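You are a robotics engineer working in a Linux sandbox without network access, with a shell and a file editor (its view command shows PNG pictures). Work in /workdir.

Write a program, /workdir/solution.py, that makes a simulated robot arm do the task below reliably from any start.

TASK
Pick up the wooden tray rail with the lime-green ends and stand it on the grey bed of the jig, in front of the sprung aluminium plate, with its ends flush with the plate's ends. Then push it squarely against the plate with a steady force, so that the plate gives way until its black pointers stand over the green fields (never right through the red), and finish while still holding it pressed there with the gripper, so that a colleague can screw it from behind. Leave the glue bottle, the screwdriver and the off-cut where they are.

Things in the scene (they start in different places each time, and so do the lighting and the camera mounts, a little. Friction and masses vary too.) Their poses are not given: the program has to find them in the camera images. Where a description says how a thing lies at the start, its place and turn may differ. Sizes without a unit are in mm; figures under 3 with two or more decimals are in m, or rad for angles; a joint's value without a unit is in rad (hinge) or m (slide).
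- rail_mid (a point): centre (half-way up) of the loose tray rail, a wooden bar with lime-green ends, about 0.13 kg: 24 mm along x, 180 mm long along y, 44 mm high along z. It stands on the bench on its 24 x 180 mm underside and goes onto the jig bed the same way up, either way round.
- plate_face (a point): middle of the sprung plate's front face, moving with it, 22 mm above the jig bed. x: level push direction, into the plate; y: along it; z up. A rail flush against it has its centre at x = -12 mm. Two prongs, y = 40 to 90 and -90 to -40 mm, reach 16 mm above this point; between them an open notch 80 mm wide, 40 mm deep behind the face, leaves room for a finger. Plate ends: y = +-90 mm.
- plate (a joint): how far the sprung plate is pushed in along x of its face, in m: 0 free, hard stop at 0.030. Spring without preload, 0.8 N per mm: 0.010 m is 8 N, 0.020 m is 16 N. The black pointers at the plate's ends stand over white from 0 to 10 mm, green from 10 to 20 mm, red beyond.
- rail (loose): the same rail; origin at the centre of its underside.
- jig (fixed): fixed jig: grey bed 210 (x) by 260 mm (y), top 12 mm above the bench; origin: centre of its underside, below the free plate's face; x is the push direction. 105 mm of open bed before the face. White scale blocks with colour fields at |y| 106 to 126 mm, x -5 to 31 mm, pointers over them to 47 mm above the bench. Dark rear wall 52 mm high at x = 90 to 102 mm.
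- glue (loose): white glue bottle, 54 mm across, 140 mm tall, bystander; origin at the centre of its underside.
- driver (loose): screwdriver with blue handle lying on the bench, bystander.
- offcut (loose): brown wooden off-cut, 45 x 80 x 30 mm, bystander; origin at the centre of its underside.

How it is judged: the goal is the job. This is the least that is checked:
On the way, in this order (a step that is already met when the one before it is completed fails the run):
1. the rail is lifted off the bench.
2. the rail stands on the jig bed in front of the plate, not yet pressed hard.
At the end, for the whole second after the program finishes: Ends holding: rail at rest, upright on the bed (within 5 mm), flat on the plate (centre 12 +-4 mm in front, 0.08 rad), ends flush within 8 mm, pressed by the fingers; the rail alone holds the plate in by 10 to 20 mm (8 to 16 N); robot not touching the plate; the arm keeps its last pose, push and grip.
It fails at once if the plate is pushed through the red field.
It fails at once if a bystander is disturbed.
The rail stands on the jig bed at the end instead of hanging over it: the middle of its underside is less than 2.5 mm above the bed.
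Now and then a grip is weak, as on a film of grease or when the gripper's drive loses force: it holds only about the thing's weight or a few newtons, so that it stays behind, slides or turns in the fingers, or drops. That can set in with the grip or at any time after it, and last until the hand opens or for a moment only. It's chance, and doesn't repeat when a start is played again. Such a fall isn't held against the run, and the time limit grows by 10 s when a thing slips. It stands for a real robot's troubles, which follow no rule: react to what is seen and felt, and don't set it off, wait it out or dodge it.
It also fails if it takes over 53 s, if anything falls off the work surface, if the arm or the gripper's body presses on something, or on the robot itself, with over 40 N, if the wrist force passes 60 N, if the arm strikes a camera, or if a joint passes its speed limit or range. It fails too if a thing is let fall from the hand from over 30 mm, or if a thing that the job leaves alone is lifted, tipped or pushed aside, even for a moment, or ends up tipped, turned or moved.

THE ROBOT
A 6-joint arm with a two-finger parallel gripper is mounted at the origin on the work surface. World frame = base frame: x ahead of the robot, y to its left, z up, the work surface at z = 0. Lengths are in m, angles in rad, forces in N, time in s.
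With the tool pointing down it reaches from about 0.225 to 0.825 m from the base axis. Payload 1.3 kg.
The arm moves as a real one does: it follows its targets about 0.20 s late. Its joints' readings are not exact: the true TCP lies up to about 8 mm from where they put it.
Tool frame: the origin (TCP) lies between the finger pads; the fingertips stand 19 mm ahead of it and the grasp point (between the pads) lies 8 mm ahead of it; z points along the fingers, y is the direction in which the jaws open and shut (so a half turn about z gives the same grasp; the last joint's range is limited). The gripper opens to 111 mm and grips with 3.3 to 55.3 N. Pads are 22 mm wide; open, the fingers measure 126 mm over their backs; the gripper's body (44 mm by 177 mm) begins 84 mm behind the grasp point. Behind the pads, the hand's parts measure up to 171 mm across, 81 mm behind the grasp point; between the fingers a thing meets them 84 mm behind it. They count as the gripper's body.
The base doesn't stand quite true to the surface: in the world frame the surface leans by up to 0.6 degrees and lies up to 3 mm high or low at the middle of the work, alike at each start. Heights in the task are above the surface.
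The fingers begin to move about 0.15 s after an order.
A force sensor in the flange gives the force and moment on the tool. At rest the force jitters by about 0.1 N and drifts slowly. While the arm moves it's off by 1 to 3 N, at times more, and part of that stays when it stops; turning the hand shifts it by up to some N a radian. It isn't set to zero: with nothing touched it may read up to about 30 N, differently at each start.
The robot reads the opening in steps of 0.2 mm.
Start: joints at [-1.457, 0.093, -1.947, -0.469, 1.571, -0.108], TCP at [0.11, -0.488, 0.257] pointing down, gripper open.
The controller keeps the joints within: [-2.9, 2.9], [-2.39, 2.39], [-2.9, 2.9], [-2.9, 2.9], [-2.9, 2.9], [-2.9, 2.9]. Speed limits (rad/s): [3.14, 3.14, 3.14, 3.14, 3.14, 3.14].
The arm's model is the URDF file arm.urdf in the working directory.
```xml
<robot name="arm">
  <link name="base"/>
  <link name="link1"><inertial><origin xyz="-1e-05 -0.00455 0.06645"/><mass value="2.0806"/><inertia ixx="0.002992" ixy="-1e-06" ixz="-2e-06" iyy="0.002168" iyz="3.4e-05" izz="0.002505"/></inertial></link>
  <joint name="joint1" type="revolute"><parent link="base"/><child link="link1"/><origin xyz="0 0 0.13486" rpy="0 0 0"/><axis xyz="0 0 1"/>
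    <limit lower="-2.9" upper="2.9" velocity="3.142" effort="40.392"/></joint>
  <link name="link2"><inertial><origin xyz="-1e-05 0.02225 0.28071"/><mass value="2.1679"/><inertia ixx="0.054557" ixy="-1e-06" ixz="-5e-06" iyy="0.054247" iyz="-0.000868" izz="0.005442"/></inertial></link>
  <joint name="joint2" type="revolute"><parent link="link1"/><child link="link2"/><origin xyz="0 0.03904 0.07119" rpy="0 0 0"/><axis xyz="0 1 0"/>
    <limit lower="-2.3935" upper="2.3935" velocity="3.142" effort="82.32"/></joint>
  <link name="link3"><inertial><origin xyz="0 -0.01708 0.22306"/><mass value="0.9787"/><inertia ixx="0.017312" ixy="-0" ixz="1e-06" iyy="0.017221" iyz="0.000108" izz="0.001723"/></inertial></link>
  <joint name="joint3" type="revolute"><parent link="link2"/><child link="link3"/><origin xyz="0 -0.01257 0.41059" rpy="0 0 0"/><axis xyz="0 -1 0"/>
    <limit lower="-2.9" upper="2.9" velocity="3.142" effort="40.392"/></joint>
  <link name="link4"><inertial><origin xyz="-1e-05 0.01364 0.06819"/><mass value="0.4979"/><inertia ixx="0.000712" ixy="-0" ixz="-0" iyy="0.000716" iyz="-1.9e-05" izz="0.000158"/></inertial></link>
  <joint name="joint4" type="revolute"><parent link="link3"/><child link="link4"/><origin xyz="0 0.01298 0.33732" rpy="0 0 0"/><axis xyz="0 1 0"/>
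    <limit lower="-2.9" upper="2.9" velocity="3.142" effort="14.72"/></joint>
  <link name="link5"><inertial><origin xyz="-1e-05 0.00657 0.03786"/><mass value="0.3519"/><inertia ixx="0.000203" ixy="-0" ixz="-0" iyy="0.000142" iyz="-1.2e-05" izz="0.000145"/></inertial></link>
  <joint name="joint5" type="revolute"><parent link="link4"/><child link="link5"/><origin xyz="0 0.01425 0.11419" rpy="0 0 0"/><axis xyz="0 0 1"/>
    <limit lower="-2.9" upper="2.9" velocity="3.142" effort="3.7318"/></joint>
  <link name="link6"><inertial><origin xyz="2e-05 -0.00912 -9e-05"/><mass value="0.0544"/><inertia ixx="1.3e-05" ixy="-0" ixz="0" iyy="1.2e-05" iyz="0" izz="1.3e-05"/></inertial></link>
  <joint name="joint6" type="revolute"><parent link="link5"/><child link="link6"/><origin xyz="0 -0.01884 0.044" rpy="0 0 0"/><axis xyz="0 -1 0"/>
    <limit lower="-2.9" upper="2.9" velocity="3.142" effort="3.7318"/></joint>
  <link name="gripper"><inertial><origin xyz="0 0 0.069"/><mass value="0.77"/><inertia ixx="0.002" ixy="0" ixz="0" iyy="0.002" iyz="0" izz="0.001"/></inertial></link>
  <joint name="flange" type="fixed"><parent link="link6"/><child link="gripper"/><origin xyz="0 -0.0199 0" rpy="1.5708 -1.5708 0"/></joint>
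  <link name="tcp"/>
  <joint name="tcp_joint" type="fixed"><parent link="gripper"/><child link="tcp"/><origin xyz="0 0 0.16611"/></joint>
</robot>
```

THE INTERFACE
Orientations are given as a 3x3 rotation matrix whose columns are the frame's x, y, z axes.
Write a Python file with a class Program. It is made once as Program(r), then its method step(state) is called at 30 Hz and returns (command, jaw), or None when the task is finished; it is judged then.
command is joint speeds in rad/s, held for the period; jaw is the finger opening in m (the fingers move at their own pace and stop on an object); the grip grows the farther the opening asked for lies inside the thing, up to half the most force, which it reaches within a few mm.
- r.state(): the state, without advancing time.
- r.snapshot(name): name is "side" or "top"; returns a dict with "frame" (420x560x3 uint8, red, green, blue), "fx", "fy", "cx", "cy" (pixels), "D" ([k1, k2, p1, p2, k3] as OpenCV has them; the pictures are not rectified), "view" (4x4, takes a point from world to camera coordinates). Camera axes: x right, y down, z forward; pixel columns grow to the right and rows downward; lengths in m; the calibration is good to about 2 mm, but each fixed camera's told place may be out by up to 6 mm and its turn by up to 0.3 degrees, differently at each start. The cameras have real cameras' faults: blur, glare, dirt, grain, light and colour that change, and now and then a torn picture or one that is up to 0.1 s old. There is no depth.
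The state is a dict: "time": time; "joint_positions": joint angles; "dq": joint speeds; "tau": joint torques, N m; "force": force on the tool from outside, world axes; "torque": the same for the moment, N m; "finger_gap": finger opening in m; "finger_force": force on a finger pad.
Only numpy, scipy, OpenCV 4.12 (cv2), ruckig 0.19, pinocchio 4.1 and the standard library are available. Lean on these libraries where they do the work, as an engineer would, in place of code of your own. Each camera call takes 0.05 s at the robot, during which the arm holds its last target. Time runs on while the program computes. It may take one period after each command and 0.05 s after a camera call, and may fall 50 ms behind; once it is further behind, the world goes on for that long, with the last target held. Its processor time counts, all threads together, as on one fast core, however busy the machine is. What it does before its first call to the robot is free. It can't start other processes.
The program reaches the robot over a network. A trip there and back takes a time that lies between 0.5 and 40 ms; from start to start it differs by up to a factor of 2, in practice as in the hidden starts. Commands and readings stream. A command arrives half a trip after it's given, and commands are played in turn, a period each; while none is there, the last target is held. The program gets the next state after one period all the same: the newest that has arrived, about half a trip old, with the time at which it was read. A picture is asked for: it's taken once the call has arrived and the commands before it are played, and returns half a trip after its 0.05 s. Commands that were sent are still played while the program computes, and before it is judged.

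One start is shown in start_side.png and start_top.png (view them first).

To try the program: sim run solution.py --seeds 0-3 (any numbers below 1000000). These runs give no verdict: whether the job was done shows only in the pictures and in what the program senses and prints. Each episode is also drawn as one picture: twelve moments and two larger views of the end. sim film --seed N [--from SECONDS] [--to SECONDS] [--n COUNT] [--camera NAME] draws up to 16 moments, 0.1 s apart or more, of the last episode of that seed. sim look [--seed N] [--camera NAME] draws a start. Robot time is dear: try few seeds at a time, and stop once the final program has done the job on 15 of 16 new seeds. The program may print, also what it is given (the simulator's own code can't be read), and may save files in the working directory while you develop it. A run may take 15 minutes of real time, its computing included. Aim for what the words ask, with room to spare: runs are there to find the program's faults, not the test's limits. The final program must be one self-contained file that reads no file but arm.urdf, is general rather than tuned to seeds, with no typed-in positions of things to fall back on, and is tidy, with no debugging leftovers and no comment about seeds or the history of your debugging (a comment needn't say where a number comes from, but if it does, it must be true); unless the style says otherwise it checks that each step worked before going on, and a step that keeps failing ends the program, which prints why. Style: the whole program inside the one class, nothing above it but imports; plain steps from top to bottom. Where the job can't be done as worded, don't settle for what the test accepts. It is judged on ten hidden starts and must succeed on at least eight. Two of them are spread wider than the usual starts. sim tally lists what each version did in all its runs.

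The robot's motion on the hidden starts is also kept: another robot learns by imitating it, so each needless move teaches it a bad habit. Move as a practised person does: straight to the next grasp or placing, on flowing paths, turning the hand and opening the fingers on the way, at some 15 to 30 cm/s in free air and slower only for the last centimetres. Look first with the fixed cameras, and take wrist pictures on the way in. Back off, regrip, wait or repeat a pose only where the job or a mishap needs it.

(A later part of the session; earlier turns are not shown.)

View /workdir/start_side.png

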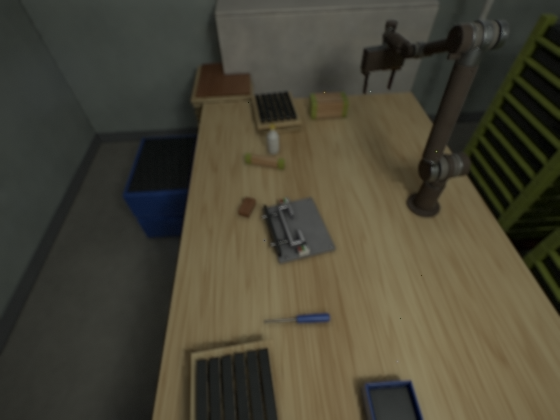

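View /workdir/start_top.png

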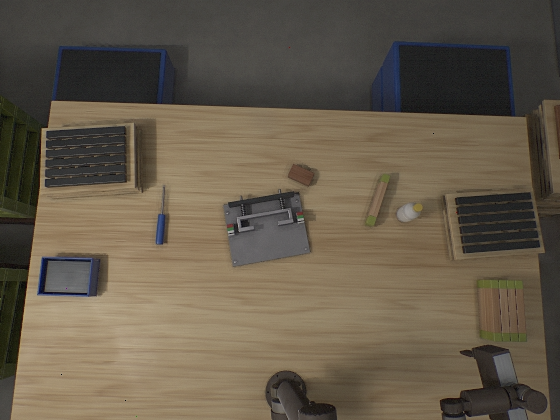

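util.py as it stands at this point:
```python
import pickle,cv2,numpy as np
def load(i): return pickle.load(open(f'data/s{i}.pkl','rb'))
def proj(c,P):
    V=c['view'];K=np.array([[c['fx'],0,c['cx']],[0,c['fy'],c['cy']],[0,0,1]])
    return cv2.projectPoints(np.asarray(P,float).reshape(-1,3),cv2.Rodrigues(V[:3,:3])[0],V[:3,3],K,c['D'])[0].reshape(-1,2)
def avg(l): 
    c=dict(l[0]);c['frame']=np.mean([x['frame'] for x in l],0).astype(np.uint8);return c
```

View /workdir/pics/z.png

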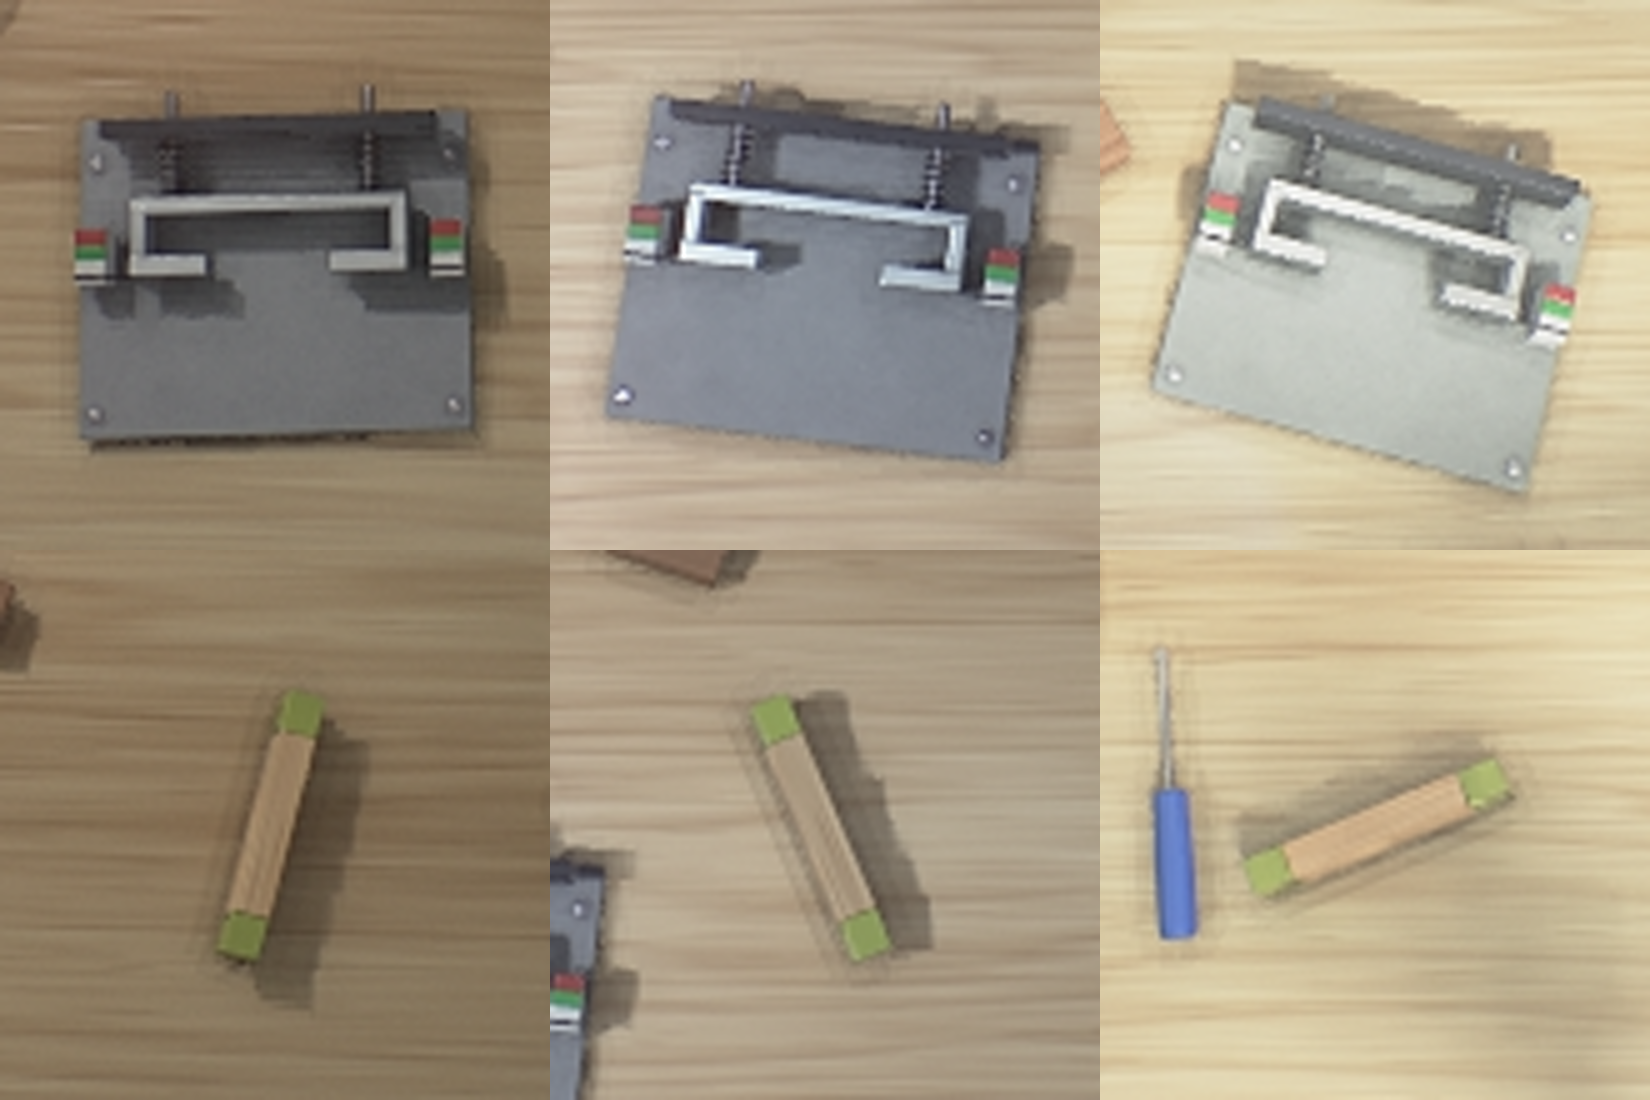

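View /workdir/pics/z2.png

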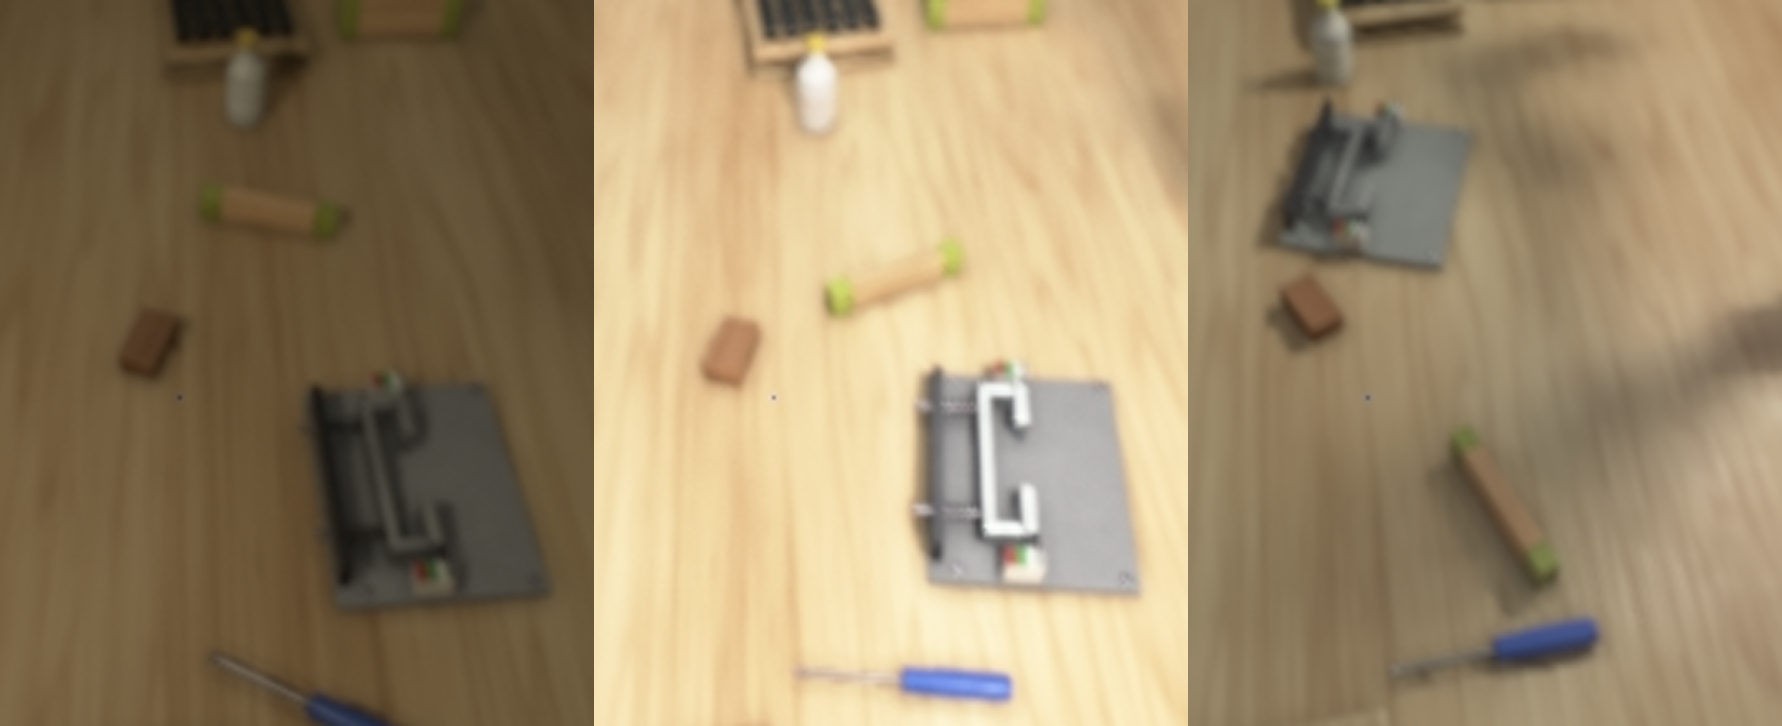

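```bash
cd /workdir; python3 - <<'E'
from util import *
ims=[]
for s in (0,6,9,11,13,16,18,20,22):
    f=np.median([x['frame'] for x in load(s)['top'][:3]],0).astype(np.float32)
    w=np.median(f[130:380,100:450].reshape(-1,3),0)
    n=np.cross(w,[1,1,1]); n/=n[1]
    print(s,w,n.round(2))
    g=f@np.array([-.6,1,-.4]); g/=cv2.GaussianBlur(f.mean(2),(0,0),12)+10
    ims.append(np.clip(128+g[90:380]*300,0,255).astype(np.uint8))
cv2.imwrite('pics/z.png',np.vstack([np.hstack(ims[i*3:i*3+3]) for i in range(3)]))
for s in range(24):
    d=load(s); F=np.array([x['frame'] for x in d['top']],float); m=np.median(F,0)
    print(s,[round(np.abs(f-m).mean(),1) for f in F],F.mean((1,2,3)).round(1), np.abs(d['top'][0]['view']-d['top'][3]['view']).max())
import pinocchio as pin
m=pin.buildModelFromUrdf('arm.urdf');d=m.createData();pin.framesForwardKinematics(m,d,load(0)['st']['joint_positions']);print(d.oMf[m.getFrameId('tcp')]);print([x.translation.round(3) for x in d.oMi])
E
```

View /workdir/pics/z.png

```text
0 [145. 129. 103.] [-0.62  1.   -0.38]
6 [151. 129. 104.] [-0.53  1.   -0.47]
9 [215. 196. 152.] [-0.7  1.  -0.3]
11 [220. 207. 170.] [-0.74  1.   -0.26]
13 [132. 114.  95.] [-0.51  1.   -0.49]
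16 [151. 134. 105.] [-0.63  1.   -0.37]
18 [220. 193. 154.] [-0.59  1.   -0.41]
20 [143. 135. 114.] [-0.72  1.   -0.28]
22 [139. 124.  99.] [-0.62  1.   -0.38]
0 [np.float64(1.8), np.float64(0.8), np.float64(0.8), np.float64(0.8)] [95.7 97.6 97.8 97.6] 0.0
1 [np.float64(0.8), np.float64(0.7), np.float64(0.7), np.float64(0.7)] [118.  118.5 118.5 118.5] 0.0
2 [np.float64(3.0), np.float64(3.0), np.float64(2.9), np.float64(3.3)] [91.  89.8 89.6 87.3] 0.0
3 [np.float64(1.1), np.float64(1.1), np.float64(1.1), np.float64(1.1)] [90.9 91.  90.9 90.9] 0.0
4 [np.float64(1.4), np.float64(3.0), np.float64(2.9), np.float64(1.3)] [94.9 93.4 94.6 93.8] 0.0
5 [np.float64(0.7), np.float64(1.3), np.float64(0.7), np.float64(0.7)] [120.8 119.4 120.8 120.8] 0.0
6 [np.float64(3.6), np.float64(4.4), np.float64(4.2), np.float64(3.7)] [97.4 98.6 97.4 95.9] 0.0
7 [np.float64(0.8), np.float64(0.9), np.float64(0.9), np.float64(0.8)] [93.  93.  93.2 93.2] 0.0
8 [np.float64(1.8), np.float64(3.8), np.float64(3.8), np.float64(1.8)] [87.5 87.1 86.6 85.5] 0.0
9 [np.float64(4.6), np.float64(4.6), np.float64(4.6), np.float64(4.7)] [139.4 139.4 139.3 138.4] 0.0
10 [np.float64(1.1), np.float64(1.1), np.float64(1.1), np.float64(1.3)] [101.2 101.2 101.2 100.2] 0.0
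11 [np.float64(5.0), np.float64(14.1), np.float64(13.3), np.float64(4.8)] [159.7 163.1 160.2 160.8] 0.0
12 [np.float64(1.1), np.float64(1.1), np.float64(1.1), np.float64(1.1)] [102.9 102.8 103.  103. ] 0.0
13 [np.float64(2.9), np.float64(2.9), np.float64(2.9), np.float64(2.9)] [89.2 89.4 89.3 89.2] 0.0
14 [np.float64(3.2), np.float64(8.7), np.float64(8.9), np.float64(3.3)] [ 99.4 100.8 100.6  98.7] 0.0
15 [np.float64(1.0), np.float64(1.0), np.float64(1.4), np.float64(1.0)] [93.1 93.1 91.8 93.1] 0.0
16 [np.float64(3.1), np.float64(3.0), np.float64(2.9), np.float64(3.0)] [100.3 102.1 101.5 101.5] 0.0
17 [np.float64(1.5), np.float64(2.5), np.float64(2.5), np.float64(1.5)] [ 99.2 100.7 100.4 101.2] 0.0
18 [np.float64(1.4), np.float64(1.6), np.float64(1.0), np.float64(1.1)] [143.8 141.4 142.3 143.4] 0.0
19 [np.float64(0.9), np.float64(0.8), np.float64(0.9), np.float64(1.6)] [90.3 90.9 90.2 92.2] 0.0
20 [np.float64(5.1), np.float64(14.7), np.float64(13.8), np.float64(5.0)] [ 99.1 103.5  99.6 100. ] 0.0
21 [np.float64(1.1), np.float64(1.2), np.float64(1.4), np.float64(1.1)] [91.3 92.8 93.1 91.3] 0.0
22 [np.float64(3.5), np.float64(9.9), np.float64(9.5), np.float64(3.5)] [92.9 96.  92.  95.1] 0.0
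23 [np.float64(1.1), np.float64(0.9), np.float64(1.5), np.float64(1.1)] [84.4 83.4 82.4 84.4] 0.0
  R =
   0.219983   -0.975491 -0.00508986
  -0.975234   -0.220041   0.0223866
 -0.0229579 3.91483e-05   -0.999736
  p =  0.109275 -0.485873   0.24971

[array([0., 0., 0.]), array([0.   , 0.   , 0.135]), array([0.039, 0.004, 0.206]), array([ 0.031, -0.039,  0.614]), array([ 0.078, -0.335,  0.458]), array([ 0.105, -0.447,  0.456]), array([ 0.11 , -0.49 ,  0.436])]
```

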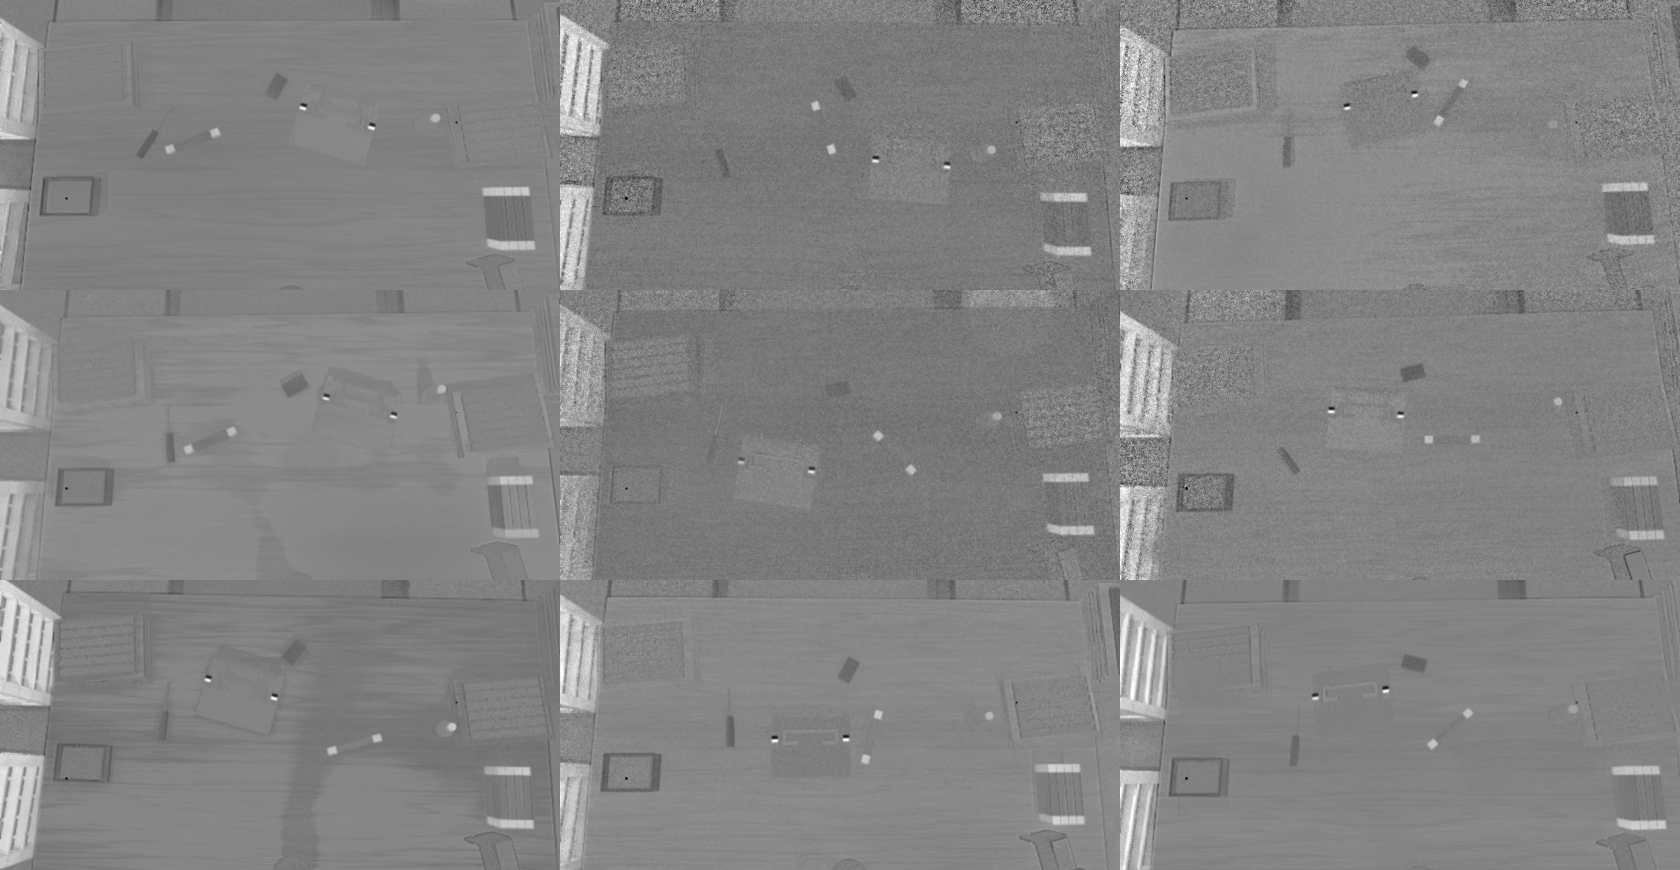

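```bash
cd /workdir; cat > per.py <<'E'
import itertools
import cv2
import numpy as np
from scipy.optimize import least_squares
from scipy.spatial.transform import Rotation

class P:
    RAIL = np.array([0.024, 0.180, 0.044])
    CAP = 0.025
    FIELD_Z = 0.043
    def look(self, shots):
        s = shots[0]
        rgb = np.median([x["frame"] for x in shots], axis=0).astype(np.float32)
        wood = np.median(rgb[140:360:4, 140:420:4].reshape(-1, 3), axis=0)
        share = np.clip((wood[1] - wood[2]) / max(wood[0] - wood[2], 1), 0.45, 0.75)
        return dict(rgb=rgb, green=rgb @ np.float32([-share, 1, share - 1]), view=s["view"], D=np.asarray(s["D"], float),
                    K=np.array([[s["fx"], 0, s["cx"]], [0, s["fy"], s["cy"]], [0, 0, 1]]), eye=np.linalg.inv(s["view"])[:3, 3])
    def project(self, pic, points):
        local = np.reshape(points, (-1, 3)) @ pic["view"][:3, :3].T + pic["view"][:3, 3]
        return cv2.projectPoints(local, np.zeros(3), np.zeros(3), pic["K"], pic["D"])[0].reshape(-1, 2)
    def unproject(self, pic, pixel, z):
        ray = cv2.undistortPoints(np.float64(pixel).reshape(1, 1, 2), pic["K"], pic["D"]).ravel()
        ray = np.append(ray, 1) @ pic["view"][:3, :3]
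        return pic["eye"] + ray * (z - pic["eye"][2]) / ray[2]
    def spots(self, pic, z):
        smooth = cv2.GaussianBlur(pic["green"], (0, 0), 1.3)
        smooth -= cv2.blur(smooth, (31, 31))
        rows, cols = np.nonzero((smooth == cv2.dilate(smooth, np.ones((9, 9)))) & (smooth > 8))
        found = []
        for v, u in zip(rows, cols):
            if min(u, v) < 14: continue
            patch = smooth[v - 14:v + 15, u - 14:u + 15]
            _, labels, stats, centres = cv2.connectedComponentsWithStats(np.uint8(patch > smooth[v, u] / 2))
            k = labels[14, 14]
            point = self.unproject(pic, centres[k] + (u - 14, v - 14), z)
            if stats[k, 2:4].max() < 21 and 0.2 < np.hypot(*point[:2]) < 0.95:
                found.append((smooth[v,u],point[:2]))
        return found
    def fit(self, pic, faces, guess):
        mask = np.zeros(pic["green"].shape, np.uint8)
        for quad in self.project(pic, faces(guess)).reshape(-1, 4, 2):
            cv2.fillConvexPoly(mask, np.int32(quad.round()), 1)
        v, u = np.nonzero(cv2.dilate(mask, np.ones((7, 7))))
        seen, pixels = pic["green"][v, u].astype(float), np.c_[u, v]
        def explain(pose):
            quads = self.project(pic, faces(pose)).reshape(-1, 4, 2)
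            edges = np.roll(quads, -1, axis=1) - quads
            normals = edges[..., ::-1] * (1, -1) / (np.linalg.norm(edges, axis=2, keepdims=True) + 1e-9)
            normals *= np.sign(np.sum(normals * (quads.mean(1, keepdims=True) - quads), axis=2, keepdims=True))
            inside = 0.5 + 0.5 * np.tanh((normals @ pixels.T - np.sum(normals * quads, axis=2)[..., None]) / self.blur)
            cover = np.clip(inside[:, 0] + inside[:, 2] - 1, 0, 1) * np.clip(inside[:, 1] + inside[:, 3] - 1, 0, 1)
            basis = np.c_[cover.T, np.ones(len(seen))]
            shades = np.linalg.solve(basis.T @ basis + 0.05 * np.eye(basis.shape[1]), basis.T @ seen)
            return basis @ shades - seen, shades
        pose = least_squares(lambda p: explain(p)[0], guess, x_scale='jac', max_nfev=12, ftol=1e-3).x
        rest, shades = explain(pose)
        return pose, 1 - rest.var() / seen.var(), shades[:-1]
    def place(self, pose, pts):
        return np.reshape(pts,(-1,3)) @ Rotation.from_euler("z", pose[2]).as_matrix().T + (pose[0], pose[1], 0)
    def fields(self, pose):
        z = pose[3] if len(pose)>3 else self.FIELD_Z
        return self.place(pose, [[(x + dx, y + dy, z) for dx, dy in ((0, -.01), (0, .01), (.01, .01), (.01, -.01))] for y in (-0.116, 0.116) for x in (0.01, 0.02)])
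    def caps(self, pic, pose, w, h, z0, L=.09, cap=.025):
        eye = Rotation.from_euler("z", -pose[2]).apply(pic["eye"] - (pose[0], pose[1], 0))
        x, z1, quads = np.copysign(w / 2, eye[0]), z0 + h, []
        for s in (-1, 1):
            a, b = s * (L - cap), s * L
            quads += [[(x, a, z1), (x, b, z1), (-x, b, z1), (-x, a, z1)], [(x, a, z1), (x, b, z1), (x, b, z0), (x, a, z0)]]
        b = np.copysign(L, eye[1])
        if abs(eye[1])>L: quads.append([(x, b, z1), (-x, b, z1), (-x, b, z0), (x, b, z0)])
        return np.array(quads)
E
cat > t1.py <<'E'
from util import *; from per import *; import time
np.set_printoptions(precision=4,suppress=True,linewidth=200)
p=P();p.blur=.7
for s in range(24):
    d=load(s);t=time.time();pic=p.look(d['top'][:3]);sp=p.spots(pic,.042);side=p.look(d['side'][:3])
    print(s,len(sp),[int(a) for a,b in sp],round(time.time()-t,3))
    for (_,a),(_,b) in itertools.combinations(sp,2):
        L=np.linalg.norm(a-b);yaw=np.arctan((b-a)[0]/-(b-a)[1]);m=(a+b)/2
        if abs(L-.232)<.012:
            p.blur=.7;x,q,sh=p.fit(pic,p.fields,np.r_[m-.014*np.array([np.cos(yaw),np.sin(yaw)]),yaw])
            z=p.fit(pic,p.fields,np.r_[x,.043])[0][3]
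            p.blur=1.4;x2,q2,_=p.fit(side,p.fields,x)
            print('   jig',x,round(q,2),sh.round(),round(z,4),x2-x,round(q2,2))
        if abs(L-.155)<.015:
            g=np.r_[m,yaw];Q=p.caps(pic,g,.024,.044,0)
            p.blur=.7;x,q,sh=p.fit(pic,lambda x:p.place(x,Q),g)
            y=p.fit(pic,lambda x:p.place(x,p.caps(pic,g,x[3],.044,0,x[4],x[5])),np.r_[x,.024,.09,.025])[0]
            Q=p.caps(side,g,.024,.044,0);p.blur=1.4;x2,q2,_=p.fit(side,lambda x:p.place(x,Q),x)
            print('   rail',x,round(q,2),sh.round(),y[3:],x2-x,round(q2,2))
E
python3 t1.py
```

```text
0 9 [25, 18, 24, 25, 25, 18, 20, 16, 13] 0.038
   jig [ 0.5802 -0.1496 -0.2947] 0.98 [ 42. -33.  45. -37.] 0.0456 [-0.0055  0.0012  0.0076] 0.79
   rail [0.523  0.3174 0.3525] 0.96 [28.  9. 27.  6. 10.] [0.0238 0.0902 0.0267] [-0.0075 -0.002   0.0073] 0.96
   rail [ 0.2749 -0.7278  1.5605] 0.21 [15. 16.  3.  0.] [0.166  0.0965 0.027 ] [-0.0003  0.0047  0.3892] 0.43
1 10 [25, 25, 18, 35, 29, 17, 14, 20, 18, 15] 0.039
   rail [ 0.5699 -0.132  -1.4691] 0.92 [27. 12. 28. 11.  5.] [0.0238 0.0897 0.0269] [ 0.0044 -0.0122 -0.0035] 0.9
   jig [0.4195 0.2944 0.2681] 0.96 [ 60. -43.  52. -43.] 0.0467 [ 0.0042 -0.0132  0.0016] 0.91
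   rail [ 0.2645 -0.7134 -1.5612] 0.17 [12. 10. 11. 12.] [0.2452 0.097  0.0275] [0.016  0.0121 0.258 ] 0.41
   rail [ 0.2634 -0.64    1.5249] 0.45 [14. 11. 19. 19.] [0.0474 0.0959 0.0273] [-0.0046 -0.023   0.0041] 0.61
2 10 [22, 22, 10, 22, 21, 17, 17, 18, 16, 12] 0.035
   rail [0.6383 0.181  0.6217] 0.91 [24.  6. 25. 10.] [0.0241 0.0901 0.0273] [ 0.0006  0.0045 -0.0015] 0.94
   jig [ 0.4141 -0.2803 -0.2456] 0.96 [ 37. -35.  39. -38.] 0.0463 [0.005  0.007  0.0051] 0.84
   rail [ 0.276 -0.648 -1.603] 0.49 [16. 17. 16. 17.] [0.0734 0.0949 0.0261] [-0.0027 -0.0135 -0.0064] 0.61
   rail [ 0.2746 -0.7284  1.5568] 0.16 [ 9. 10. 11.  7.] [0.1706 0.0967 0.027 ] [-0.0117  0.0179 -0.003 ] 0.5
3 9 [26, 9, 24, 25, 24, 20, 17, 19, 12] 0.035
   rail [ 0.5086 -0.1996  1.3122] 0.95 [28. 15. 27. 14.  2.] [0.0241 0.0898 0.0269] [-0.002  -0.0033 -0.0015] 0.96
   jig [0.3764 0.2184 0.0496] 0.98 [ 43. -34.  41. -36.] 0.0479 [-0.0013 -0.     -0.0027] 0.95
   rail [ 0.2722 -0.7363  1.5696] 0.18 [13. 14.  6.  2.] [0.1941 0.0966 0.0267] [ 0.0002 -0.0083  0.364 ] 0.43
4 8 [24, 22, 13, 24, 21, 22, 22, 14] 0.038
   rail [ 0.5232  0.1678 -0.6544] 0.93 [24.  9. 27.  1.  8.] [0.0245 0.09   0.0272] [ 0.0047  0.0008 -0.0018] 0.9
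   jig [ 0.5138 -0.2407 -0.257 ] 0.98 [ 42. -42.  39. -40.] 0.0401 [0.0081 0.001  0.0142] 0.74
   rail [ 0.2591 -0.7265  1.5568] 0.17 [12. 12. 15. 12.] [0.0703 0.0967 0.0273] [-0.0106 -0.0147 -0.0131] 0.48
5 8 [18, 34, 31, 27, 31, 25, 23, 15] 0.042
   rail [ 0.4778 -0.0639 -1.2032] 0.94 [34. 15. 37. 14.] [0.0235 0.0895 0.0272] [ 0.0034 -0.0038  0.0104] 0.93
   jig [0.4465 0.0213 0.8892] 0.54 [43. 43. 32. -3.] 0.0387 [-0.      0.0046  0.0291] 0.57
   jig [ 0.3693  0.2201 -0.1324] 0.97 [ 53. -33.  45. -30.] 0.0429 [ 0.0007 -0.0044  0.0049] 0.94
   rail [ 0.2673 -0.7262 -1.5788] 0.2 [ 8.  5. 16. 16.] [0.1439 0.0961 0.0265] [-0.0024 -0.0086  0.1181] 0.29
6 11 [32, 31, 23, 23, 25, 11, 13, 16, 25, 10, 16] 0.033
   rail [ 0.567   0.0849 -1.2031] 0.93 [34. -0. 35.  0. 12.] [0.0236 0.0905 0.0281] [ 0.003   0.0026 -0.0038] 0.96
   rail [ 0.4744 -0.0167 -0.2905] 0.62 [11. -5. 34. 26.] [0.021  0.0862 0.0241] [0.0003 0.004  0.0251] 0.86
   rail [ 0.4701 -0.3921  0.3924] 0.58 [ 25.  -5.  12. -79.   1.] [0.0195 0.0913 0.0229] [-0.0083 -0.0254 -0.1321] 0.56
   jig [ 0.4101 -0.5408 -0.6994] 0.41 [10. 10. 22. 22.] 0.0455 [ 0.0109  0.002  -0.0861] 0.36
   jig [ 0.436  -0.2011 -0.0723] 0.95 [ 41. -26.  39. -29.] 0.0458 [ 0.001   0.0036 -0.0021] 0.81
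   rail [ 0.2661 -0.6564  1.542 ] 0.46 [12.  8. 17. 16.] [0.0731 0.0954 0.0259] [-0.0122 -0.0266 -0.0215] 0.55
7 11 [27, 22, 23, 24, 26, 9, 15, 20, 14, 20, 11] 0.034
   rail [ 0.5219 -0.0567  1.3806] 0.94 [29. -5. 29. -0.  3.] [0.0236 0.0898 0.0275] [0.002  0.     0.0052] 0.94
   jig [ 0.5072  0.1913 -0.162 ] 0.97 [ 42. -32.  38. -32.] 0.0464 [0.0021 0.0006 0.0003] 0.89
   rail [ 0.272  -0.6531  1.543 ] 0.55 [19. 17. 14. 13.] [0.0547 0.0951 0.0264] [-0.0061 -0.0256 -0.0084] 0.62
   rail [ 0.2743 -0.7344 -1.5635] 0.18 [ 5.  2. 13. 14.] [0.067  0.0962 0.0266] [-0.0016 -0.0289  0.2844] 0.38
8 11 [24, 20, 25, 24, 25, 27, 28, 9, 25, 25, 12] 0.041
   rail [0.5259 0.141  0.5481] 0.95 [27. 16. 27. 14.] [0.0242 0.0901 0.0271] [-0.0041 -0.0067 -0.0012] 0.93
   jig [ 0.4956 -0.1284  0.1705] 0.98 [ 42. -41.  43. -42.] 0.0435 [-0.0035 -0.0074  0.0021] 0.79
   rail [ 0.2709 -0.6825  1.4228] 0.57 [29. 29. 10. -2.] [0.1526 0.0972 0.0269] [-0.0075 -0.0613  0.3968] 0.52
   rail [ 0.2697 -0.6946 -1.5726] 0.37 [12.  7. 26. 26.  0.] [0.3099 0.0971 0.0268] [-0.0059 -0.0481  0.2557] 0.46
   rail [ 0.2663 -0.7361 -1.5082] 0.24 [ 13.  10.  18.  17. 226.] [0.0601 0.0967 0.027 ] [-0.0157 -0.0264 -0.0767] 0.46
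9 8 [30, 36, 36, 32, 27, 24, 23, 14] 0.037
   rail [ 0.6556 -0.1342  0.9606] 0.86 [36.  0. 36.  4. 19.] [0.0242 0.0903 0.0272] [-0.0047  0.0103  0.0146] 0.88
   jig [0.6472 0.0993 0.1635] 0.96 [ 66. -60.  64. -66.] 0.0452 [-0.0055  0.0047  0.0042] 0.91
   rail [ 0.2775 -0.7254  1.5529] 0.19 [20. 22.  6.  4.] [0.0661 0.0974 0.0278] [0.0105 0.0245 0.3585] 0.43
10 11 [27, 26, 30, 25, 28, 14, 20, 18, 18, 8, 12] 0.044
   jig [ 0.5162 -0.1468 -0.215 ] 0.98 [ 43. -29.  48. -33.] 0.0421 [0.0005 0.0061 0.0052] 0.81
   jig [0.4713 0.0435 0.6742] 0.56 [ 29. -11.  36.  36.] 0.024 [-0.0018  0.0072 -0.007 ] 0.74
   rail [0.4788 0.1045 0.9956] 0.94 [32.  3. 31.  2.] [0.0231 0.0897 0.0272] [-0.0018  0.0063  0.0045] 0.92
   rail [ 0.2656 -0.6489  1.5055] 0.52 [17. 13. 17. 18. 93.] [0.0562 0.0947 0.0263] [-0.0083 -0.0227 -0.001 ] 0.59
   rail [ 0.2687 -0.7247  1.5526] 0.24 [16. 16.  5.  2.  2.] [0.0708 0.0958 0.0264] [ 0.0038 -0.0106  0.3297] 0.36
11 11 [22, 31, 34, 28, 28, 28, 27, 10, 18, 19, 18] 0.025
   jig [ 0.5747 -0.2069 -0.2806] 0.98 [ 65. -67.  62. -67.] 0.0407 [-0.002  -0.0011 -0.0011] 0.37
   rail [0.4837 0.2876 0.3855] 0.9 [31. 11. 31. 14.  7.] [0.0248 0.09   0.0263] [ 0.0113 -0.0041  0.012 ] 0.92
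   rail [ 0.268  -0.6776  1.417 ] 0.55 [29. 29. 13. -8.] [0.3401 0.0949 0.0275] [ 0.0009 -0.0326  0.0337] 0.4
   rail [ 0.2667 -0.6905  1.5782] 0.45 [26. 27. 13. 11.] [0.1529 0.0961 0.026 ] [-0.0092 -0.0273 -0.0465] 0.48
   rail [ 0.267  -0.7312 -1.557 ] 0.24 [ 7.  4. 19. 19.] [0.0628 0.0956 0.0259] [-0.0146 -0.0272 -0.036 ] 0.47
12 9 [16, 25, 22, 25, 24, 22, 24, 24, 13] 0.032
   rail [ 0.5366 -0.06   -0.8653] 0.93 [28.  5. 27.  8.] [0.0236 0.0898 0.0271] [ 0.0026 -0.0052 -0.0039] 0.79
   jig [ 0.4431  0.2359 -0.1958] 0.98 [ 43. -44.  37. -39.] 0.0446 [-0.0007 -0.0059  0.006 ] 0.91
   jig [0.4395 0.001  0.1642] 0.76 [ 30.  30.  36. -41.] 0.0357 [ 0.0003 -0.0057  0.0006] 0.73
   rail [ 0.2636 -0.7269 -1.5633] 0.18 [19. 14.  9.  9.] [0.0664 0.0962 0.0271] [-0.0091 -0.0271 -0.0262] 0.43
13 8 [18, 25, 16, 24, 21, 19, 18, 11] 0.04
   rail [ 0.4416 -0.1309 -0.8229] 0.93 [27.  8. 27.  9.] [0.0237 0.09   0.0274] [-0.0085 -0.0068  0.0113] 0.92
   jig [ 0.3838  0.2585 -0.1426] 0.95 [ 36. -24.  27. -18.] 0.0487 [-0.002  -0.0076 -0.0513] 0.61
   rail [ 0.2695 -0.7227 -1.5047] 0.21 [ 11.   9.   8.   7. 112.] [0.1049 0.0962 0.0266] [0.0093 0.0126 0.2511] 0.38
14 12 [12, 30, 28, 29, 24, 9, 21, 21, 10, 23, 24, 13] 0.03
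   jig [ 0.5123 -0.3207  0.3985] 0.76 [12. 10. 32. 31.] 0.0511 [-0.0057 -0.0019 -0.1134] 0.65
   jig [ 0.4717 -0.3878  1.0755] 0.69 [ 5.  5. 28. 28.] -0.007 [ 0.0077 -0.0023  0.042 ] 0.8
   rail [ 0.4835 -0.1265  0.0327] 0.51 [29. 13. 15. -2. 43.] [0.0199 0.0951 0.0254] [ 0.0066 -0.0001 -0.0162] 0.73
   jig [0.4475 0.0693 0.2189] 0.97 [ 51. -37.  48. -38.] 0.0484 [ 0.0052 -0.0089 -0.0007] 0.89
   rail [ 0.4325 -0.2608 -0.7711] 0.94 [26.  3. 29.  4.  8.] [0.0233 0.0899 0.0272] [ 0.0055 -0.0064  0.0066] 0.87
   rail [ 0.2646 -0.6592 -1.6357] 0.49 [ 20.   9.  18.   8. 101.] [0.0695 0.0966 0.027 ] [ 0.0033 -0.0357  0.023 ] 0.59
   rail [ 0.2713 -0.6743  1.4282] 0.48 [22. 23. 12.  1.] [0.2134 0.0974 0.0273] [ 0.0014 -0.0307 -0.0437] 0.51
   rail [ 0.2636 -0.6865 -1.5702] 0.34 [20. 18. 13. 13. 17.] [0.3551 0.0972 0.0272] [-0.002  -0.0293 -0.0291] 0.52
   rail [ 0.2648 -0.7247 -1.503 ] 0.23 [ 16.  13.   9.   9. 167.] [0.0701 0.0965 0.0269] [-0.0081 -0.0286 -0.1   ] 0.46
15 12 [23, 26, 25, 20, 23, 9, 23, 22, 10, 22, 24, 13] 0.032
   jig [ 0.5769 -0.2582 -0.2737] 0.96 [ 35. -29.  42. -33.] 0.0411 [-0.0037 -0.0001 -0.0018] 0.73
   rail [0.5933 0.1274 0.2818] 0.94 [30.  7. 28.  9.] [0.0239 0.0899 0.0276] [-0.002  -0.0007 -0.0033] 0.95
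   rail [ 0.2709 -0.6572  1.5291] 0.51 [24.  9. 14.  6.] [0.0547 0.0962 0.0262] [-0.0165 -0.032  -0.008 ] 0.56
   rail [ 0.2624 -0.6755 -1.4258] 0.53 [23. 23. 11. -2. 74.] [0.0444 0.0945 0.0243] [-0.0145 -0.0361 -0.1689] 0.48
   rail [ 0.2731 -0.6759  1.4374] 0.58 [24. 26. 12. -0. 90.] [0.043  0.0968 0.0269] [-0.0089 -0.0614  0.3576] 0.51
   rail [ 0.2698 -0.6871  1.5704] 0.36 [19. 20. 15. 12.] [0.1545 0.0967 0.0268] [-0.0067 -0.0523  0.2442] 0.44
   rail [ 0.2684 -0.7277 -1.565 ] 0.15 [12.  9. 12. 12.] [0.0701 0.096  0.0266] [-0.0213 -0.0307 -0.035 ] 0.58
16 10 [21, 24, 25, 25, 24, 19, 9, 20, 22, 12] 0.041
   jig [ 0.5709  0.1655 -0.0938] 0.97 [ 45. -37.  46. -40.] 0.0459 [ 0.0008 -0.0019 -0.0524] 0.82
   rail [ 0.4944 -0.1196 -0.0163] 0.92 [ 26.   4.  28.   7. -10.] [0.0233 0.0899 0.0272] [ 0.0095 -0.0034  0.0029] 0.91
   rail [ 0.2578 -0.7372  1.6006] 0.15 [ 4.  4. 15. 13.] [0.0723 0.0967 0.027 ] [-0.0068 -0.0308 -0.064 ] 0.51
17 10 [26, 25, 27, 12, 28, 19, 22, 16, 18, 13] 0.042
   jig [ 0.628  -0.2218 -0.0802] 0.98 [ 44. -36.  48. -40.] 0.0381 [-0.     -0.0138  0.0511] 0.53
   rail [ 0.4671  0.1043 -0.8807] 0.95 [30.  4. 29. -2. -4.] [0.0241 0.0898 0.0271] [ 0.0059 -0.0117 -0.003 ] 0.93
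   rail [ 0.2638 -0.6408  1.5331] 0.53 [21. 20. 13. 15. 17.] [0.0583 0.0949 0.0264] [ 0.0012 -0.0248 -0.0225] 0.73
   rail [ 0.2609 -0.7229 -1.5206] 0.26 [ 10.   8.  14.  13. 165.] [0.0696 0.0964 0.027 ] [-0.0114  0.0029 -0.1025] 0.43
18 11 [35, 39, 35, 37, 35, 15, 15, 32, 21, 34, 16] 0.036
   jig [ 0.5852  0.1929 -0.252 ] 0.98 [ 69. -47.  63. -48.] 0.043 [-0.0006  0.0022  0.001 ] 0.9
   rail [ 0.4243 -0.1898  0.2915] 0.91 [39. -0. 39. -1.  7.] [0.0236 0.0893 0.0278] [ 0.0011  0.0056 -0.0111] 0.89
   rail [ 0.2677 -0.6452  1.5499] 0.64 [17. 13. 25. 22.] [0.056  0.0942 0.0257] [-0.0084 -0.0241 -0.0072] 0.61
   rail [ 0.2642 -0.7327  1.5484] 0.32 [11.  9. 27. 24.] [0.0544 0.0951 0.0257] [-0.0165 -0.021   0.0269] 0.55
19 7 [20, 21, 20, 22, 18, 19, 10] 0.036
   rail [ 0.509  -0.0386 -0.5752] 0.91 [23.  4. 23.  6.] [0.0236 0.0897 0.0267] [ 0.0022 -0.0088 -0.0051] 0.81
   jig [ 0.4291  0.2678 -0.2599] 0.98 [ 37. -30.  36. -29.] 0.0436 [ 0.0027 -0.0089 -0.0003] 0.96
   rail [ 0.2715 -0.7201 -1.4986] 0.23 [ 16.  13.   5.   5. 129.] [0.0664 0.097  0.0278] [-0.0152 -0.0288 -0.097 ] 0.48
20 11 [28, 12, 29, 27, 22, 22, 21, 11, 27, 27, 14] 0.033
   rail [ 0.453  -0.0826  1.2827] 0.95 [30.  4. 25.  5.  8.] [0.0236 0.09   0.0271] [0.0062 0.0004 0.0052] 0.92
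   jig [0.4268 0.1191 0.0146] 0.97 [ 49. -44.  46. -44.] 0.0507 [ 0.0061 -0.0013 -0.0003] 0.88
   rail [ 0.2598 -0.7375  1.6354] 0.29 [  1.  -0.  22.  21. 154.] [0.0697 0.0918 0.0235] [-0.0081 -0.0325 -0.0804] 0.53
   rail [ 0.2708 -0.6874  1.4197] 0.42 [21. 23. 13. -1.] [0.0841 0.0977 0.0273] [-0.003  -0.0326  0.011 ] 0.47
   rail [ 0.2627 -0.6964 -1.5845] 0.41 [29. 24. 14. 15. 13.] [0.0468 0.0981 0.0276] [-0.0051 -0.0307 -0.0161] 0.53
21 9 [25, 22, 24, 22, 14, 17, 13, 17, 12] 0.043
   jig [ 0.5319 -0.2386 -0.2498] 0.98 [ 42. -35.  43. -39.] 0.0447 [-0.0102 -0.0045 -0.0037] 0.66
   rail [0.5305 0.2692 0.3043] 0.93 [25.  6. 24.  5.  7.] [0.0237 0.0901 0.0269] [-0.0106 -0.0068  0.0036] 0.9
   rail [ 0.2757 -0.6414  1.5221] 0.53 [18. 16.  9. 11.] [0.0778 0.0956 0.0273] [-0.0162 -0.0232  0.0054] 0.52
   rail [ 0.2746 -0.7275 -1.5051] 0.24 [ 7.  4. 15. 14. 97.] [0.0619 0.0975 0.0279] [0.0025 0.0026 0.374 ] 0.47
22 9 [26, 24, 9, 21, 22, 16, 15, 18, 11] 0.039
   jig [0.589  0.2135 0.0887] 0.97 [ 46. -44.  42. -43.] 0.0494 [-0.0024 -0.0019  0.0019] 0.94
   jig [ 0.5137  0.0377 -0.878 ] 0.43 [27. 27. 29. -5.] 0.0161 [ 0.0075  0.0094 -0.0385] 0.6
   rail [ 0.4872 -0.1089  0.7004] 0.94 [ 24.   4.  23. -14.   4.] [0.024  0.0901 0.0273] [-0.0014 -0.0001  0.0082] 0.93
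   rail [ 0.2587 -0.7333  1.6003] 0.19 [ 3.  3. 13. 12.] [0.0695 0.0961 0.0264] [-0.0001 -0.0004 -0.0087] 0.29
23 10 [17, 17, 12, 18, 17, 16, 8, 17, 16, 9] 0.037
   jig [ 0.5658 -0.1098 -0.2374] 0.97 [ 31. -24.  31. -28.] 0.0456 [-0.0001  0.0007  0.0046] 0.9
   rail [0.4172 0.2675 1.4785] 0.94 [19.  5. 21.  8.] [0.0247 0.0898 0.0272] [-0.004  -0.0013  0.021 ] 0.95
   rail [ 0.2681 -0.7314  1.5531] 0.19 [12. 13.  4.  2.] [0.0699 0.0964 0.0266] [-0.0097 -0.0293 -0.0186] 0.42
```

```bash
cd /workdir; cat > t2.py <<'E'
from util import *; from per import *
np.set_printoptions(precision=3,suppress=True,linewidth=200)
p=P()
for s in range(24):
    d=load(s);out=[]
    for c in('top',):
        pic=p.look(d[c][:3]);rgb=cv2.GaussianBlur(pic['rgb'],(0,0),1.5);r,g,b=cv2.split(rgb)
        y=(np.minimum(r,g)-b-np.abs(r-1.08*g))/(g+20); y-=cv2.blur(y,(21,21))
        v,u=np.nonzero((y==cv2.dilate(y,np.ones((15,15))))&(y>.04))
        L=sorted([(y[a,b_],p.unproject(pic,(b_,a),.135)[:2]) for a,b_ in zip(v,u)],key=lambda t:-t[0])
        print(s,[(round(float(a),2),b) for a,b in L if np.hypot(*b)<.95][:3])
E
python3 t2.py
cat > exp1.py <<'E'
import pickle,time,os
import pinocchio as pin
E
cat per.py >> exp1.py; cat >> exp1.py <<'E'
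class Program(P):
    def __init__(s,r):
        s.r=r;s.m=pin.buildModelFromUrdf('arm.urdf');s.d=s.m.createData();s.f=s.m.getFrameId('tcp');s.g=s.job();s.log=[];s.pics=[];s.ph='';s.blur=.7
    def fk(s,q):
        pin.framesForwardKinematics(s.m,s.d,q);return s.d.oMf[s.f].copy()
    def step(s,st):
        s.st=st;s.now=s.fk(st['joint_positions'])
        if not s.log:
            s.q=st['joint_positions'].copy();R=s.now.rotation;s.pose=np.r_[s.now.translation,np.arctan2(R[1,1],R[0,1])];s.jaw=.111
        if next(s.g,1):
            n='data/e_%d.pkl'%os.getpid();pickle.dump((s.log,s.pics),open(n,'wb'));print(n);return None
        c,n=np.cos(s.pose[3]),np.sin(s.pose[3]);R=np.array([[-n,c,0],[c,n,0],[0,0,-1]]);q=s.q.copy()
        for i in range(3):
            M=s.fk(q);J=pin.computeFrameJacobian(s.m,s.d,q,s.f,pin.LOCAL_WORLD_ALIGNED)
            q+=np.linalg.solve(J,np.r_[s.pose[:3]-M.translation,pin.log3(R@M.rotation.T)])
        v=np.clip((q-s.q)*30,-2.5,2.5);s.q+=v/30
        s.log.append(dict(st,cmd=s.pose.copy(),p=s.now.translation.copy(),ph=s.ph,qc=s.q.copy()))
        return v,s.jaw
    def go(s,p,T):
        a=s.pose.copy()
        for t in np.linspace(0,1,int(T*30)): s.pose=a+(p-a)*t**3*(10-15*t+6*t*t);yield
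    def snap(s):
        s.pics.append([s.r.snapshot('top'),s.r.snapshot('side')])
    def job(s):
        pic=s.look([s.r.snapshot('top') for i in range(3)]);s.snap()
        for (_,a),(_,b) in itertools.combinations(s.spots(pic,.042),2):
            L=np.linalg.norm(a-b);yaw=np.arctan((b-a)[0]/-(b-a)[1]);m=(a+b)/2
            if abs(L-.232)<.012:
                x,q,sh=s.fit(pic,s.fields,np.r_[m-.014*np.array([np.cos(yaw),np.sin(yaw)]),yaw])
                if q>.85: jig=x
            if abs(L-.155)<.015:
                g=np.r_[m,yaw];Q=s.caps(pic,g,.024,.044,0,cap=.027);x,q,sh=s.fit(pic,lambda x:s.place(x,Q),g)
                if q>.8: rail=x
        print(jig,rail)
        near=lambda a,b:b+(a-b+np.pi/2)%np.pi-np.pi/2
        y=near(rail[2],-1.57);s.jaw=.07
        yield from s.go(np.r_[rail[:2],.2,y],3)
        yield from s.go(np.r_[rail[:2],.034,y],1.5)
        yield from s.go(s.pose,.4);s.snap()
        s.jaw=.012
        yield from s.go(s.pose,1.2);s.snap()
        yield from s.go(np.r_[rail[:2],.11,y],1)
        y=near(jig[2],y);u=np.r_[np.cos(jig[2]),np.sin(jig[2])]
        yield from s.go(np.r_[jig[:2]-.04*u,.11,y],2)
        yield from s.go(np.r_[jig[:2]-.04*u,.058,y],.8)
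        yield from s.go(s.pose,.4);f0=s.st['force'].copy()
        while s.st['force'][2]-f0[2]<3 and s.pose[2]>.03: s.pose[2]-=.008/30;yield
        yield from s.go(s.pose,.8)
        for i in range(45): s.pose[2]+=(s.st['force'][2]-f0[2]-3)*.0002/30;yield
        s.snap()
        while (s.st['force']-f0)[:2]@u>-11 and (s.pose[:2]-jig[:2])@u<.012:
            s.pose[:2]+=u*.015/30;s.pose[2]+=(s.st['force'][2]-f0[2]-3)*.0002/30;yield
        yield from s.go(s.pose,1.2);s.snap()
E
sim run exp1.py --seeds 2-3
```

```text
0 [(0.26, array([ 0.573, -0.44 ])), (0.21, array([0.503, 0.454])), (0.2, array([ 0.888, -0.321]))]
1 [(0.27, array([ 0.878, -0.309])), (0.26, array([0.329, 0.492])), (0.25, array([0.343, 0.45 ]))]
2 [(0.27, array([ 0.893, -0.307])), (0.27, array([0.502, 0.383])), (0.26, array([0.508, 0.426]))]
3 [(0.27, array([ 0.887, -0.323])), (0.22, array([0.319, 0.743])), (0.21, array([0.317, 0.706]))]
4 [(0.36, array([0.349, 0.746])), (0.28, array([0.32 , 0.703])), (0.28, array([0.362, 0.704]))]
5 [(0.32, array([ 0.88 , -0.314])), (0.29, array([ 0.551, -0.404])), (0.25, array([0.465, 0.427]))]
6 [(0.34, array([0.351, 0.741])), (0.32, array([0.346, 0.701])), (0.3, array([0.43, 0.4 ]))]
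7 [(0.27, array([0.315, 0.742])), (0.27, array([ 0.563, -0.448])), (0.27, array([0.354, 0.741]))]
8 [(0.29, array([0.323, 0.745])), (0.28, array([0.352, 0.745])), (0.26, array([ 0.55 , -0.416]))]
9 [(0.3, array([0.485, 0.409])), (0.28, array([0.5  , 0.367])), (0.22, array([ 0.89 , -0.321]))]
10 [(0.28, array([0.361, 0.748])), (0.28, array([0.474, 0.392])), (0.26, array([0.322, 0.747]))]
11 [(0.3, array([0.449, 0.416])), (0.29, array([0.455, 0.373])), (0.27, array([0.353, 0.748]))]
12 [(0.36, array([0.327, 0.75 ])), (0.35, array([0.362, 0.751])), (0.3, array([0.321, 0.711]))]
13 [(0.25, array([ 0.544, -0.44 ])), (0.25, array([ 0.89 , -0.314])), (0.18, array([0.446, 0.458]))]
14 [(0.31, array([0.316, 0.752])), (0.31, array([0.492, 0.422])), (0.31, array([0.349, 0.752]))]
15 [(0.34, array([0.332, 0.751])), (0.32, array([0.312, 0.709])), (0.31, array([0.429, 0.397]))]
16 [(0.36, array([0.32, 0.74])), (0.36, array([0.356, 0.74 ])), (0.33, array([0.313, 0.699]))]
17 [(0.26, array([0.478, 0.424])), (0.25, array([0.473, 0.384])), (0.24, array([ 0.5 , -0.46]))]
18 [(0.34, array([0.457, 0.435])), (0.34, array([0.339, 0.559])), (0.33, array([0.365, 0.604]))]
19 [(0.3, array([0.326, 0.751])), (0.3, array([0.358, 0.752])), (0.24, array([0.318, 0.711]))]
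20 [(0.38, array([0.355, 0.746])), (0.35, array([0.466, 0.379])), (0.35, array([0.457, 0.34 ]))]
21 [(0.28, array([0.329, 0.757])), (0.27, array([0.426, 0.46 ])), (0.25, array([0.425, 0.418]))]
22 [(0.31, array([0.405, 0.388])), (0.31, array([0.317, 0.747])), (0.3, array([0.423, 0.347]))]
23 [(0.34, array([0.359, 0.745])), (0.34, array([0.323, 0.744])), (0.29, array([0.321, 0.704]))]
seed 2: ran (19.95 s)
  peaks (forces smoothed over 0.04 s; joint_speed as a share of its limit): {'wrist_N': 14.92, 'joint_speed': 0.43}
  printed:
    [ 0.41412201 -0.28029618 -0.24559546] [0.63833951 0.18112068 0.62123169]
    data/e_11390.pkl
seed 3: ran (19.78 s)
  peaks (forces smoothed over 0.04 s; joint_speed as a share of its limit): {'wrist_N': 29.05, 'joint_speed': 0.67}
  printed:
    [0.37640623 0.21835272 0.04964202] [ 0.50865784 -0.19962495  1.31318686]
    data/e_11391.pkl
seed 2 drawn, picture: /workdir/pics/film_28_2.png
seed 3 drawn, picture: /workdir/pics/film_28_3.png
2 run
```

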